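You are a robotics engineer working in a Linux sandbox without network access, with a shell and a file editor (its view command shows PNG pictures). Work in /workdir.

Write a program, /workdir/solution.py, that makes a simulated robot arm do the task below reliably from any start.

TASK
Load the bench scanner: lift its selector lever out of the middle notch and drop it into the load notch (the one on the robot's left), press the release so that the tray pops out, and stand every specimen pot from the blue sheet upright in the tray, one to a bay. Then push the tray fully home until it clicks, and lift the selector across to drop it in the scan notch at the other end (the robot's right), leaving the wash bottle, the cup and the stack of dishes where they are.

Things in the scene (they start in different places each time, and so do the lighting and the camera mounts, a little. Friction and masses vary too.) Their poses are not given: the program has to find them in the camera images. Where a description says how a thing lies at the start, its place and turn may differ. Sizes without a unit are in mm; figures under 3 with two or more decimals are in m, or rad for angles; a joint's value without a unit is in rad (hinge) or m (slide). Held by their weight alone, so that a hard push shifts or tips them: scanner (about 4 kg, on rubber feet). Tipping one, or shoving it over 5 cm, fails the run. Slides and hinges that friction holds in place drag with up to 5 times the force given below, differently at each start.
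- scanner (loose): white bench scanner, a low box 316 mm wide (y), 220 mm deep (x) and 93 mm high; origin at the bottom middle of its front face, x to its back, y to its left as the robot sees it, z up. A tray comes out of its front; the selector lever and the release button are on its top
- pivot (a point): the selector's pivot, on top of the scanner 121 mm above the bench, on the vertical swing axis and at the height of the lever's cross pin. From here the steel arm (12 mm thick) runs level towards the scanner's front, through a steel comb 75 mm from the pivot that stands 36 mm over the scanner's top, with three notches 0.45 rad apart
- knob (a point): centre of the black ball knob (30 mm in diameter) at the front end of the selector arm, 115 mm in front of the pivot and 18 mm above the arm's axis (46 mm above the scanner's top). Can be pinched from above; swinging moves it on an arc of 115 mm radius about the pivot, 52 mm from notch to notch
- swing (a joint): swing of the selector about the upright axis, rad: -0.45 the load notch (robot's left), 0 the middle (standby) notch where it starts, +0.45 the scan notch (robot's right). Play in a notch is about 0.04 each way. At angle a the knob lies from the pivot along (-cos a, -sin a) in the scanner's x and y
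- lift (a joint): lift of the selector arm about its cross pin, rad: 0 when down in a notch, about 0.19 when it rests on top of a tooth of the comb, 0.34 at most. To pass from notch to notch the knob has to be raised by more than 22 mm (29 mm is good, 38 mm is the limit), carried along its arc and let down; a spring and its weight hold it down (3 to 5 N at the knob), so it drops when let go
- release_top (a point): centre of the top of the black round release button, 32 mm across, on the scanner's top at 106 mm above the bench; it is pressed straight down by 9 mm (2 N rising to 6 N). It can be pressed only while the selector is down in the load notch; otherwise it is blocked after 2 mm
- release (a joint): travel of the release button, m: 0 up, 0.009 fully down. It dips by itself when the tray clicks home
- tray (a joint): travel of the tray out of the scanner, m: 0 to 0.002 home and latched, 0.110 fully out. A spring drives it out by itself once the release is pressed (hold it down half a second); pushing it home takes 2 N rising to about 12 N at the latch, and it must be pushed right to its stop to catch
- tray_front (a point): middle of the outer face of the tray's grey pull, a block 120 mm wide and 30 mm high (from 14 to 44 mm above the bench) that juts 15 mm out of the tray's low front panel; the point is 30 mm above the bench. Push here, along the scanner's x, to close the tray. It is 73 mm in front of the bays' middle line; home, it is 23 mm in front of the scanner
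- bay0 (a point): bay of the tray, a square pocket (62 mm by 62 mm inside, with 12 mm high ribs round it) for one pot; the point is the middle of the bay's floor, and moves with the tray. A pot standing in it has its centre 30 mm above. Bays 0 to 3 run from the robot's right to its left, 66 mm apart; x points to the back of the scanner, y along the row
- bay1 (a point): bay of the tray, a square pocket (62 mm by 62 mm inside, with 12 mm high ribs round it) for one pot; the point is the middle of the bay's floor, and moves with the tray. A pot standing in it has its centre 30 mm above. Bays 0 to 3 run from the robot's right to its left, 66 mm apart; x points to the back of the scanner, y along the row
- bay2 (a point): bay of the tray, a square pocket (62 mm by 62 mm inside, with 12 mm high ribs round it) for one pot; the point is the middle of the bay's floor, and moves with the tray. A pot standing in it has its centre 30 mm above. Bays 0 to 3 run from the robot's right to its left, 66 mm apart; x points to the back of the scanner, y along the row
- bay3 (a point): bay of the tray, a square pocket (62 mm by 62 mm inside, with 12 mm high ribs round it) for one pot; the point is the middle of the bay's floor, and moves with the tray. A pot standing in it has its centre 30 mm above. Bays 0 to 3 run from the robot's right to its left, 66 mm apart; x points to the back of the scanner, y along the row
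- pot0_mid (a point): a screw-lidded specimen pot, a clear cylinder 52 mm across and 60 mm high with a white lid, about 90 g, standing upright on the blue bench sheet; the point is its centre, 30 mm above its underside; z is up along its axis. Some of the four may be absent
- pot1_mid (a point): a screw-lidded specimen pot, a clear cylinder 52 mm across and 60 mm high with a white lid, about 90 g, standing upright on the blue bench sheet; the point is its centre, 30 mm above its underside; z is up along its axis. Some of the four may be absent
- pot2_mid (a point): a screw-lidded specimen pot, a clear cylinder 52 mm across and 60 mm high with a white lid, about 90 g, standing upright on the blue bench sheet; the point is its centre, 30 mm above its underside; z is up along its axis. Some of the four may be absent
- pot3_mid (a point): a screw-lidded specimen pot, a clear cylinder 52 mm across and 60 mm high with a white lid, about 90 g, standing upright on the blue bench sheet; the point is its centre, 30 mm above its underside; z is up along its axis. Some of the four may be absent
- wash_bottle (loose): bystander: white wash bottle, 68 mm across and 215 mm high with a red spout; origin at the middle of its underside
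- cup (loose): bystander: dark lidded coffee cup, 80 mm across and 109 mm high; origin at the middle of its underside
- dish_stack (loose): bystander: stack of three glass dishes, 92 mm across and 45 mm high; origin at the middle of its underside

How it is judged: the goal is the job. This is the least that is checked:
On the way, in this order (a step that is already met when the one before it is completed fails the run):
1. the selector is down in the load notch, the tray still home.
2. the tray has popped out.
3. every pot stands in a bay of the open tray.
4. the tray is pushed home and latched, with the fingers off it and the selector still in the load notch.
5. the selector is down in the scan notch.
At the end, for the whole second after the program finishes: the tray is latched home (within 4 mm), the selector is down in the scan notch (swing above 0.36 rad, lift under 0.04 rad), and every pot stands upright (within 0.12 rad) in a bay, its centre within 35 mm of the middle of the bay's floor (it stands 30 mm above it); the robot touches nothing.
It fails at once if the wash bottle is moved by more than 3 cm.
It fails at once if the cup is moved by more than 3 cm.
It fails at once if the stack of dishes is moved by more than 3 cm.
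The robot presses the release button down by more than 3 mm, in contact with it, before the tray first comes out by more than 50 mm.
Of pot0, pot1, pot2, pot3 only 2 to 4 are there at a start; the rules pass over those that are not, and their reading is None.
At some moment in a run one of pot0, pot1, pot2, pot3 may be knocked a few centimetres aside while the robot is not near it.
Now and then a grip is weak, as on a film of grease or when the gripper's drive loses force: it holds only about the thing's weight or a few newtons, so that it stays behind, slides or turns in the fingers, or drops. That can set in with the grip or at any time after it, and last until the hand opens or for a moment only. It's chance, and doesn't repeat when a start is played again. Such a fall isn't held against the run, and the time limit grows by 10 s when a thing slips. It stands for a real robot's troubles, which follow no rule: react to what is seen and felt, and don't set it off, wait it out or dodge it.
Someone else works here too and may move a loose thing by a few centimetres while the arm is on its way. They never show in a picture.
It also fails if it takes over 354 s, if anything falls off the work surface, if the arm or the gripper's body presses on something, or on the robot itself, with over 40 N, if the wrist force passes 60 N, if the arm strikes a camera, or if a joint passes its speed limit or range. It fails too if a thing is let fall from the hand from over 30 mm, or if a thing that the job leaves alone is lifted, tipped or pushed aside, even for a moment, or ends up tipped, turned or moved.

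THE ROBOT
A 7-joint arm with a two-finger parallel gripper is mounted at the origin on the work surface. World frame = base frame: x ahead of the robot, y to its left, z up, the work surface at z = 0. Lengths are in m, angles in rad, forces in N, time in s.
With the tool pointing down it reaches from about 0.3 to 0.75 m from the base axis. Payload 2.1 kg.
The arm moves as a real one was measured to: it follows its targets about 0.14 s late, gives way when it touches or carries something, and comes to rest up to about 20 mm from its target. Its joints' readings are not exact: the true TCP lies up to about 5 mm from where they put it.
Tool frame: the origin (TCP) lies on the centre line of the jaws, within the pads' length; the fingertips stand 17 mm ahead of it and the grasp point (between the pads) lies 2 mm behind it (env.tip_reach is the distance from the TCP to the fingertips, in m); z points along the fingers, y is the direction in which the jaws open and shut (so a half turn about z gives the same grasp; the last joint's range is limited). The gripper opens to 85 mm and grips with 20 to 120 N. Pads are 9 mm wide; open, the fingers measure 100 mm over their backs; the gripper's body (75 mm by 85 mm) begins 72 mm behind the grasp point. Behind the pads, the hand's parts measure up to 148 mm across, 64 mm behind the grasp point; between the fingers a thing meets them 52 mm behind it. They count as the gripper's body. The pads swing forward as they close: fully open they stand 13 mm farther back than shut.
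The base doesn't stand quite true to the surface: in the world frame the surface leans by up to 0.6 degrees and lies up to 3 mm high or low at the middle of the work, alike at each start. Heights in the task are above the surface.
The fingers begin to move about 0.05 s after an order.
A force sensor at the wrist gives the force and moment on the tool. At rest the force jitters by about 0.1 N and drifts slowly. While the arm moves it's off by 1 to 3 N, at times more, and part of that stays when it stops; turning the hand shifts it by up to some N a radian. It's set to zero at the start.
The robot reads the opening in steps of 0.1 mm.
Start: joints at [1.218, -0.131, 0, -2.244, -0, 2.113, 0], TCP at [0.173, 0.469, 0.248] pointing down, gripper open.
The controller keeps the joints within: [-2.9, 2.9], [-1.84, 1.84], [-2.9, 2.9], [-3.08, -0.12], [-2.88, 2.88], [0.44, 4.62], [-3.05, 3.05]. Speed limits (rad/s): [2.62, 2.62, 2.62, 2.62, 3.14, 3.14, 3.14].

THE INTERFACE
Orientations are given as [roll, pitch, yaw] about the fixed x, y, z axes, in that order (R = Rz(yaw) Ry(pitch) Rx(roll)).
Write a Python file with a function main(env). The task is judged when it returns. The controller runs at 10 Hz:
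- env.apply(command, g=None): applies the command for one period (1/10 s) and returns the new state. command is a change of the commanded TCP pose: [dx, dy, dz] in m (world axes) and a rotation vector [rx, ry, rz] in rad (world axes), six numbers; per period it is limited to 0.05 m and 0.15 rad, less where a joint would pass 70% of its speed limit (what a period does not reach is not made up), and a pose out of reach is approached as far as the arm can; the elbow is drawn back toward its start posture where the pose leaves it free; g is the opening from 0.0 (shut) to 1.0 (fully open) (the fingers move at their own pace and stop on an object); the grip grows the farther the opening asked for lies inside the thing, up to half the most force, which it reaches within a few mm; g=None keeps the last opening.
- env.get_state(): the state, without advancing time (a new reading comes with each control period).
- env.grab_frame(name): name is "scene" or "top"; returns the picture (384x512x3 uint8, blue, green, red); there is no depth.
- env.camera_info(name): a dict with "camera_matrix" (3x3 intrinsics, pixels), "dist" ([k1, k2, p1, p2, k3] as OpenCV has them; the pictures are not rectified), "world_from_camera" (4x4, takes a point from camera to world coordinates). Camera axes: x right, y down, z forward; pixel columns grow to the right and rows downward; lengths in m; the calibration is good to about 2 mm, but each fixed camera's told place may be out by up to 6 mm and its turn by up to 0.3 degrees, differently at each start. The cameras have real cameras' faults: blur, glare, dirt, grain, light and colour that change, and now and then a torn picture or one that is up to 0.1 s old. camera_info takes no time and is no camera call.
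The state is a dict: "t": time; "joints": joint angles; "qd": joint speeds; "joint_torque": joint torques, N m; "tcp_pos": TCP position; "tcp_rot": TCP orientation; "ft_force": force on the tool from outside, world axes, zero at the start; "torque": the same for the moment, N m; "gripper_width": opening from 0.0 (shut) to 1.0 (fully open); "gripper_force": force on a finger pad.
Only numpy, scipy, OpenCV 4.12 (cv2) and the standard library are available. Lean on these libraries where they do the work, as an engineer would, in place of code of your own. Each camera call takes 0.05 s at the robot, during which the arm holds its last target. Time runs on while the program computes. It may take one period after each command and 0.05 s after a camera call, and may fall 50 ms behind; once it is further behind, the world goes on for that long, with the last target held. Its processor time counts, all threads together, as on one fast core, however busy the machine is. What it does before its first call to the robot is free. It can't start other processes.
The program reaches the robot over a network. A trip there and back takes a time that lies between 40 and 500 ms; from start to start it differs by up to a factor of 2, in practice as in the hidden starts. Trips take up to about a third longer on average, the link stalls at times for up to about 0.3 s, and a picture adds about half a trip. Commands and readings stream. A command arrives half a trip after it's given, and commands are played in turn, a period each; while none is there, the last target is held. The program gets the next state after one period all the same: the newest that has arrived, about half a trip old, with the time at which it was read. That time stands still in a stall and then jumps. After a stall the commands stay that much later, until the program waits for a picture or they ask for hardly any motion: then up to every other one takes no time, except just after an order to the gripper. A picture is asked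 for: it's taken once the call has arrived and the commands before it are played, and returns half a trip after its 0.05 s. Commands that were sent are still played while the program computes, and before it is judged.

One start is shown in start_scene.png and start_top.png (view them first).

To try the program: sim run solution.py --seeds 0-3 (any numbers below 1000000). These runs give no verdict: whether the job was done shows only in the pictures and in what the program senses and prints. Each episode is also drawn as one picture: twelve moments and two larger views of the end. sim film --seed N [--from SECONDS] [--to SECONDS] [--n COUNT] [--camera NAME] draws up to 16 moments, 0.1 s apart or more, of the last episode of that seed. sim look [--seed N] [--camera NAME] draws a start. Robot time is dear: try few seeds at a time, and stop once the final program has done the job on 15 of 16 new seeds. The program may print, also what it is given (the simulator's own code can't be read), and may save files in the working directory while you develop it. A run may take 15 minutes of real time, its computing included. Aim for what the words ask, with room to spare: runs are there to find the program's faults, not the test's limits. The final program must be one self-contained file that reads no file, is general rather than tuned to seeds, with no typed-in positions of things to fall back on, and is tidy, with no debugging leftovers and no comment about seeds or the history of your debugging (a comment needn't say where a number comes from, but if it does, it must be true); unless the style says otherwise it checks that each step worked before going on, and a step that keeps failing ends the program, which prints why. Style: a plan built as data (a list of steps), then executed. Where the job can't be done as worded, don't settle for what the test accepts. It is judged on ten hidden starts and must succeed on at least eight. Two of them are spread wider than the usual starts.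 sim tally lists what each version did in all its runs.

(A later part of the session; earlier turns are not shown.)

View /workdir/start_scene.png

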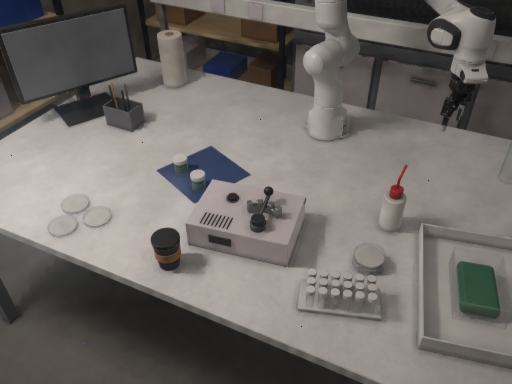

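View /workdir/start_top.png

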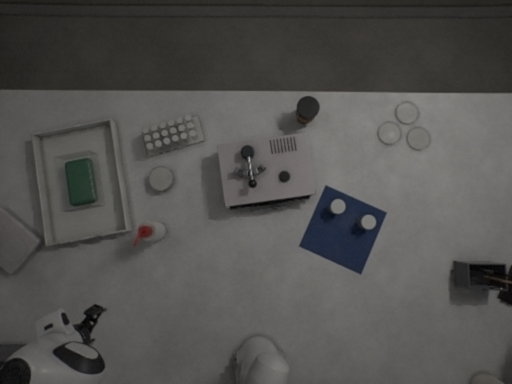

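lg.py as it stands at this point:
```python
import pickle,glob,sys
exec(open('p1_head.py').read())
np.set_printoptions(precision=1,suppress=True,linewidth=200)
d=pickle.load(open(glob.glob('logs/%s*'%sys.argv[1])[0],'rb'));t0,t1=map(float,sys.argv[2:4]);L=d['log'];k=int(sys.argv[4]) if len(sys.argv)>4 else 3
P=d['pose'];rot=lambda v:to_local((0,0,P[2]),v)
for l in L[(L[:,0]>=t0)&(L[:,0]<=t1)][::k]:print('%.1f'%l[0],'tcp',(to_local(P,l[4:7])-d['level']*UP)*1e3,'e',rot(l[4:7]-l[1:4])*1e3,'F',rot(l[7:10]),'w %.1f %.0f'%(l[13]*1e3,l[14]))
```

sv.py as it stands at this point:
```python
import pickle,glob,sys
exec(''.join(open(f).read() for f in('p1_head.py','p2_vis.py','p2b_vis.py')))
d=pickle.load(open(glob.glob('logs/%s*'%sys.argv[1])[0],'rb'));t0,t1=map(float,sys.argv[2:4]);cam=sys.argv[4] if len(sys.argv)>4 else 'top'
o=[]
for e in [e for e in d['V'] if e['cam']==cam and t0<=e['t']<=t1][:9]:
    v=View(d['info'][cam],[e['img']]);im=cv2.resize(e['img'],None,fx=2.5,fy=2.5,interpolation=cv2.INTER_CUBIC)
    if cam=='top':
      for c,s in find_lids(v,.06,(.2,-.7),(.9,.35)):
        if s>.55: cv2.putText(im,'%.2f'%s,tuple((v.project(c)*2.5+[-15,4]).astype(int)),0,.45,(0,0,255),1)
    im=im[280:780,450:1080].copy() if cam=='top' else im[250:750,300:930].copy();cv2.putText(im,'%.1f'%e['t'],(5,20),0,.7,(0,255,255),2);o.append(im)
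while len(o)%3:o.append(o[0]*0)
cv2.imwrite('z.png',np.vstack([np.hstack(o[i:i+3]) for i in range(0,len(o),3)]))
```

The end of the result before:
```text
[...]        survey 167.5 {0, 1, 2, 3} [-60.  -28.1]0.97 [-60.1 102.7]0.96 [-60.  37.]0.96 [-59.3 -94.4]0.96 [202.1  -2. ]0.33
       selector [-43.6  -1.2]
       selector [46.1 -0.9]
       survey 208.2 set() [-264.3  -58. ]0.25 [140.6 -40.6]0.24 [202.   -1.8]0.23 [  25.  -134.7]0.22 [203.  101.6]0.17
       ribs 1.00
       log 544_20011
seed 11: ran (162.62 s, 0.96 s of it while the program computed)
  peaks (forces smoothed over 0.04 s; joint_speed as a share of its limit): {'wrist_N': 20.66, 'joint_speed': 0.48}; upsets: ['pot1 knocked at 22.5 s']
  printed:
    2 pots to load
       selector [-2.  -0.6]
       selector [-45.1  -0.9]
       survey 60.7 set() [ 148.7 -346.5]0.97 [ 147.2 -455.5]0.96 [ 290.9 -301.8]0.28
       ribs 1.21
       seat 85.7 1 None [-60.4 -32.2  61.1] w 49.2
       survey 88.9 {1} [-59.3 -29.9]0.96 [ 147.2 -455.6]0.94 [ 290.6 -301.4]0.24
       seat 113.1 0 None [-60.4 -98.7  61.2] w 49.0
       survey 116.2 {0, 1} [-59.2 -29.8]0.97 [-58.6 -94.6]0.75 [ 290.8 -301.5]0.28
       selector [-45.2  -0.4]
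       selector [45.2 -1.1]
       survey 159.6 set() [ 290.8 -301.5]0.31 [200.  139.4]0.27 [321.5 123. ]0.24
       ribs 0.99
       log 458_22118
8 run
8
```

```bash
cd /workdir; python3 sv.py 561 0 175; python3 lg.py 561 103 138 6; python3 - <<'E'
import pickle,glob
exec(''.join(open(f).read() for f in('p1_head.py','p2_vis.py','p2b_vis.py')))
d=pickle.load(open(glob.glob('logs/561*')[0],'rb'));v=View(d['info']['top'],[d['V'][0]['img']])
ring = (POT_RADIUS + 0.014) * unit(np.linspace(0, 2 * np.pi, 24, endpoint=False))
for c,s in find_lids(v,.06,(.2,-.7),(.9,.35))[:5]:print(c,s,v.sample(c+ring,v.blue).mean())
E
ls pics | tail -20
```

View /workdir/z.png

```text
103.0 tcp [ -21.4 -334.9   89.5] e [-0.4 -3.6 -6.5] F [-0.1  3.4 -1.1] w 49.2 64
103.6 tcp [ -22.3 -331.2   91.5] e [  3.4 -39.7  -4.5] F [-0.6  3.7 -1.2] w 49.2 63
104.2 tcp [ -25.1 -250.    89.7] e [ 13.6 -65.2  -6.3] F [-0.2  4.8 -2.4] w 47.8 61
104.8 tcp [ -41.4 -136.    90.6] e [  8.6 -44.2  -5.4] F [ 3.3  6.3 -0.5] w 47.8 61
105.8 tcp [ -36.5 -102.9  115. ] e [ 16.6 -26.4  29.4] F [ 6.4 -4.5 10.9] w 47.8 62
106.4 tcp [ -36.7 -108.3  109.3] e [ 17.1 -31.7  29.3] F [ 5.6 -9.1 13.5] w 47.8 63
107.0 tcp [ -37.8 -111.8  106. ] e [ 16.  -35.2  26. ] F [ 5.9 -9.4 12. ] w 47.8 62
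107.6 tcp [-65.9 -87.1  77.1] e [-12.1 -10.5  -2.9] F [ 3.3 -4.5  1.1] w 47.8 62
108.2 tcp [-63.5 -85.4  76.1] e [-9.7 -8.8 -3.9] F [ 4.1 -4.3  1.1] w 47.8 62
108.5 tcp [-54.  -85.5  75.8] e [-0.2 -8.9 -4.2] F [ 4.2 -4.   3.2] w 47.8 62
109.4 tcp [-53.9 -85.4  76. ] e [-0.1 -8.8 -4. ] F [ 4.4 -4.3  1.6] w 47.8 61
109.9 tcp [-53.8 -85.   76.6] e [ 0.  -8.4 -1.8] F [ 4.7 -4.1  0.4] w 47.8 61
110.6 tcp [-53.8 -85.   76.5] e [ 0.  -8.4  7.7] F [ 4.7 -5.3  1.3] w 47.8 62
111.2 tcp [-52.7 -85.3  75.7] e [ 1.1 -8.7 -0.8] F [ 3.8 -5.2  4.6] w 47.8 62
111.8 tcp [-52.8 -85.   76.4] e [  1.4 -11.6  -2.9] F [ 4.7 -4.6  0.6] w 47.8 61
112.4 tcp [-52.  -84.1  77.9] e [  2.4 -12.4  -2.1] F [ 4.7 -6.  -0.3] w 47.7 62
113.0 tcp [-52.7 -84.   78.6] e [  1.7 -12.3  -1.4] F [ 4.9 -6.  -0.7] w 47.7 62
113.6 tcp [-53.4 -83.9  79.2] e [  1.  -12.2  -0.8] F [ 4.7 -5.8 -0.5] w 47.7 62
114.2 tcp [-54.2 -83.7  79.8] e [  0.2 -12.1  -0.2] F [ 4.7 -5.8 -0.4] w 47.7 62
114.8 tcp [-54.6 -83.7  80.2] e [ -0.1 -12.1   0.2] F [ 4.6 -5.7 -0.6] w 47.7 62
115.4 tcp [-55.  -83.7  79.9] e [ -0.5 -12.    9.5] F [ 4.7 -6.4  0.1] w 47.7 62
116.0 tcp [-55.1 -83.4  75.9] e [ -0.7 -11.8  -0.2] F [ 4.7 -7.4  3.7] w 47.7 63
116.6 tcp [-56.  -82.9  77.2] e [ -1.7 -10.2  -1. ] F [ 4.9 -5.5  0.1] w 47.7 62
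117.2 tcp [-56.8 -83.5  77.8] e [-3.6 -2.  -2.2] F [ 4.7 -1.5 -1.2] w 47.7 62
117.7 tcp [-57.1 -83.6  77.9] e [-3.9 -2.1 -2.1] F [ 4.5 -1.1 -1.3] w 47.7 62
118.4 tcp [-53.7 -83.2  81.1] e [-0.6 -1.7  1.1] F [ 4.6 -1.  -1. ] w 47.7 62
119.0 tcp [-53.7 -83.2  81.1] e [-0.6 -1.6  1.1] F [ 4.6 -1.1 -1. ] w 47.7 62
119.6 tcp [-53.7 -83.2  81.1] e [-0.6 -1.6  1.1] F [ 4.6 -1.2 -1.1] w 47.7 61
120.2 tcp [-53.9 -83.3  79.9] e [-0.7 -1.7  6.3] F [ 4.6 -1.6 -1.2] w 47.7 61
120.8 tcp [-53.1 -84.2  75.5] e [ 0.1 -2.6 -0.9] F [ 3.7 -1.2  2.6] w 47.7 62
121.3 tcp [-51.9 -83.8  76.3] e [-0.9 -5.8 -3. ] F [ 4.6 -1.1 -0.8] w 47.7 61
122.0 tcp [-48.3 -82.5  79.5] e [ 1.5 -6.4 -0.5] F [ 4.2 -3.3 -0.9] w 47.7 62
122.6 tcp [-48.3 -82.5  79.5] e [ 1.6 -6.4 -0.5] F [ 4.4 -3.2 -0.9] w 47.7 62
123.2 tcp [-48.3 -82.5  79.5] e [ 1.5 -6.4 -0.5] F [ 4.5 -3.3 -0.7] w 47.7 62
123.8 tcp [-48.6 -82.5  79.3] e [ 1.2 -6.4 -0.7] F [ 4.7 -4.  -0.8] w 47.7 62
124.4 tcp [-49.  -82.4  79.8] e [ 0.8 -6.3  4.6] F [ 5.  -4.1 -0.5] w 47.7 62
125.0 tcp [-51.  -82.9  76.8] e [-1.1 -6.8 11.2] F [ 4.9 -5.4  0.8] w 47.7 62
125.6 tcp [-50.  -83.5  76.2] e [-0.1 -7.4 -1.1] F [ 4.8 -3.1  0.4] w 47.7 62
126.2 tcp [-51.9 -83.2  77.3] e [ 5.  -6.2 -2.4] F [ 4.5 -3.1 -1. ] w 47.7 61
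126.8 tcp [-58.2 -82.6  80.5] e [-0.5 -5.5  0.5] F [ 4.7 -4.  -0.5] w 47.7 62
127.4 tcp [-58.5 -82.6  80.6] e [-0.7 -5.5  0.6] F [ 4.8 -4.1 -0.6] w 47.7 62
127.9 tcp [-58.5 -82.6  80.6] e [-0.7 -5.5  0.6] F [ 4.8 -4.1 -0.7] w 47.7 62
128.6 tcp [-58.5 -82.6  80.6] e [-0.7 -5.5  0.6] F [ 4.8 -4.2 -0.6] w 47.7 62
129.2 tcp [-58.5 -82.6  80.5] e [-0.8 -5.5  5.3] F [ 4.9 -4.4 -0.5] w 47.7 62
129.8 tcp [-58.  -83.9  75.7] e [-0.3 -6.8 10.1] F [ 4.  -4.2  2.8] w 47.7 62
130.4 tcp [-56.9 -83.4  78.3] e [  0.9  -6.3 -30.1] F [ 4.3 -2.4 -1.7] w 47.7 61
131.0 tcp [-54.9 -70.8 110.9] e [ 1.9 13.4 -0.1] F [ 4.3  3.  -0.4] w 47.7 61
131.6 tcp [-54.9 -98.1 109.7] e [-10.2  68.3  -1.3] F [ 3.2  5.2 -1.1] w 47.7 61
132.2 tcp [ -42.2 -201.3  110.5] e [-13.5  74.8  -0.5] F [1.1 6.4 0.4] w 47.7 61
132.8 tcp [ -27.5 -297.2  109.5] e [-6.7 33.7 -1.5] F [-0.8  3.8 -0.3] w 47.7 61
133.4 tcp [ -20.6 -315.6  108.1] e [ 0.2 15.3 -2.9] F [-0.4  3.4 -1. ] w 47.7 61
134.0 tcp [ -21.4 -315.6  105.5] e [-0.7 15.4  9.3] F [-0.1  3.2 -1.3] w 47.7 61
134.6 tcp [ -22.1 -325.7   87.2] e [-1.3  5.3  8.9] F [-0.   3.7 -1.4] w 47.7 61
135.2 tcp [ -20.7 -330.6   69.5] e [0.1 0.4 8.9] F [ 0.2  3.4 -1.1] w 47.7 61
135.8 tcp [ -20.3 -331.9   51.7] e [ 0.4 -0.9  9. ] F [-0.2  3.  -1. ] w 47.7 61
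136.4 tcp [ -19.6 -332.7   49.8] e [ 1.1 -1.7  0.4] F [-0.5  3.4  1. ] w 47.7 61
137.0 tcp [ -19.7 -332.7   49.7] e [ 1.  -1.7  0.3] F [-0.2  3.1 -0.1] w 66.0 0
137.5 tcp [ -19.7 -332.7   49.7] e [ 1.  -1.7  0.3] F [-0.2  3.2  0. ] w 71.9 0
[ 0.52810461 -0.43589613  0.06      ] 0.94893116 0.25273958
[ 0.40935337 -0.41041153  0.06      ] 0.94715995 0.13449629
[ 0.53653971 -0.31120569  0.06      ] 0.9394032 0.73610663
[0.69015012 0.13582058 0.06      ] 0.25834358 0.0
[ 0.78891561 -0.30415171  0.06      ] 0.21794376 0.0
film_17_0.png
film_19_1.png
film_19_2.png
film_20_3.png
film_21_3.png
film_23_0.png
film_23_1.png
film_27_0.png
film_27_1.png
film_27_2.png
film_27_3.png
film_28_1.png
film_36_10.png
film_36_11.png
film_36_4.png
film_36_5.png
film_36_6.png
film_36_7.png
film_36_8.png
film_36_9.png
```

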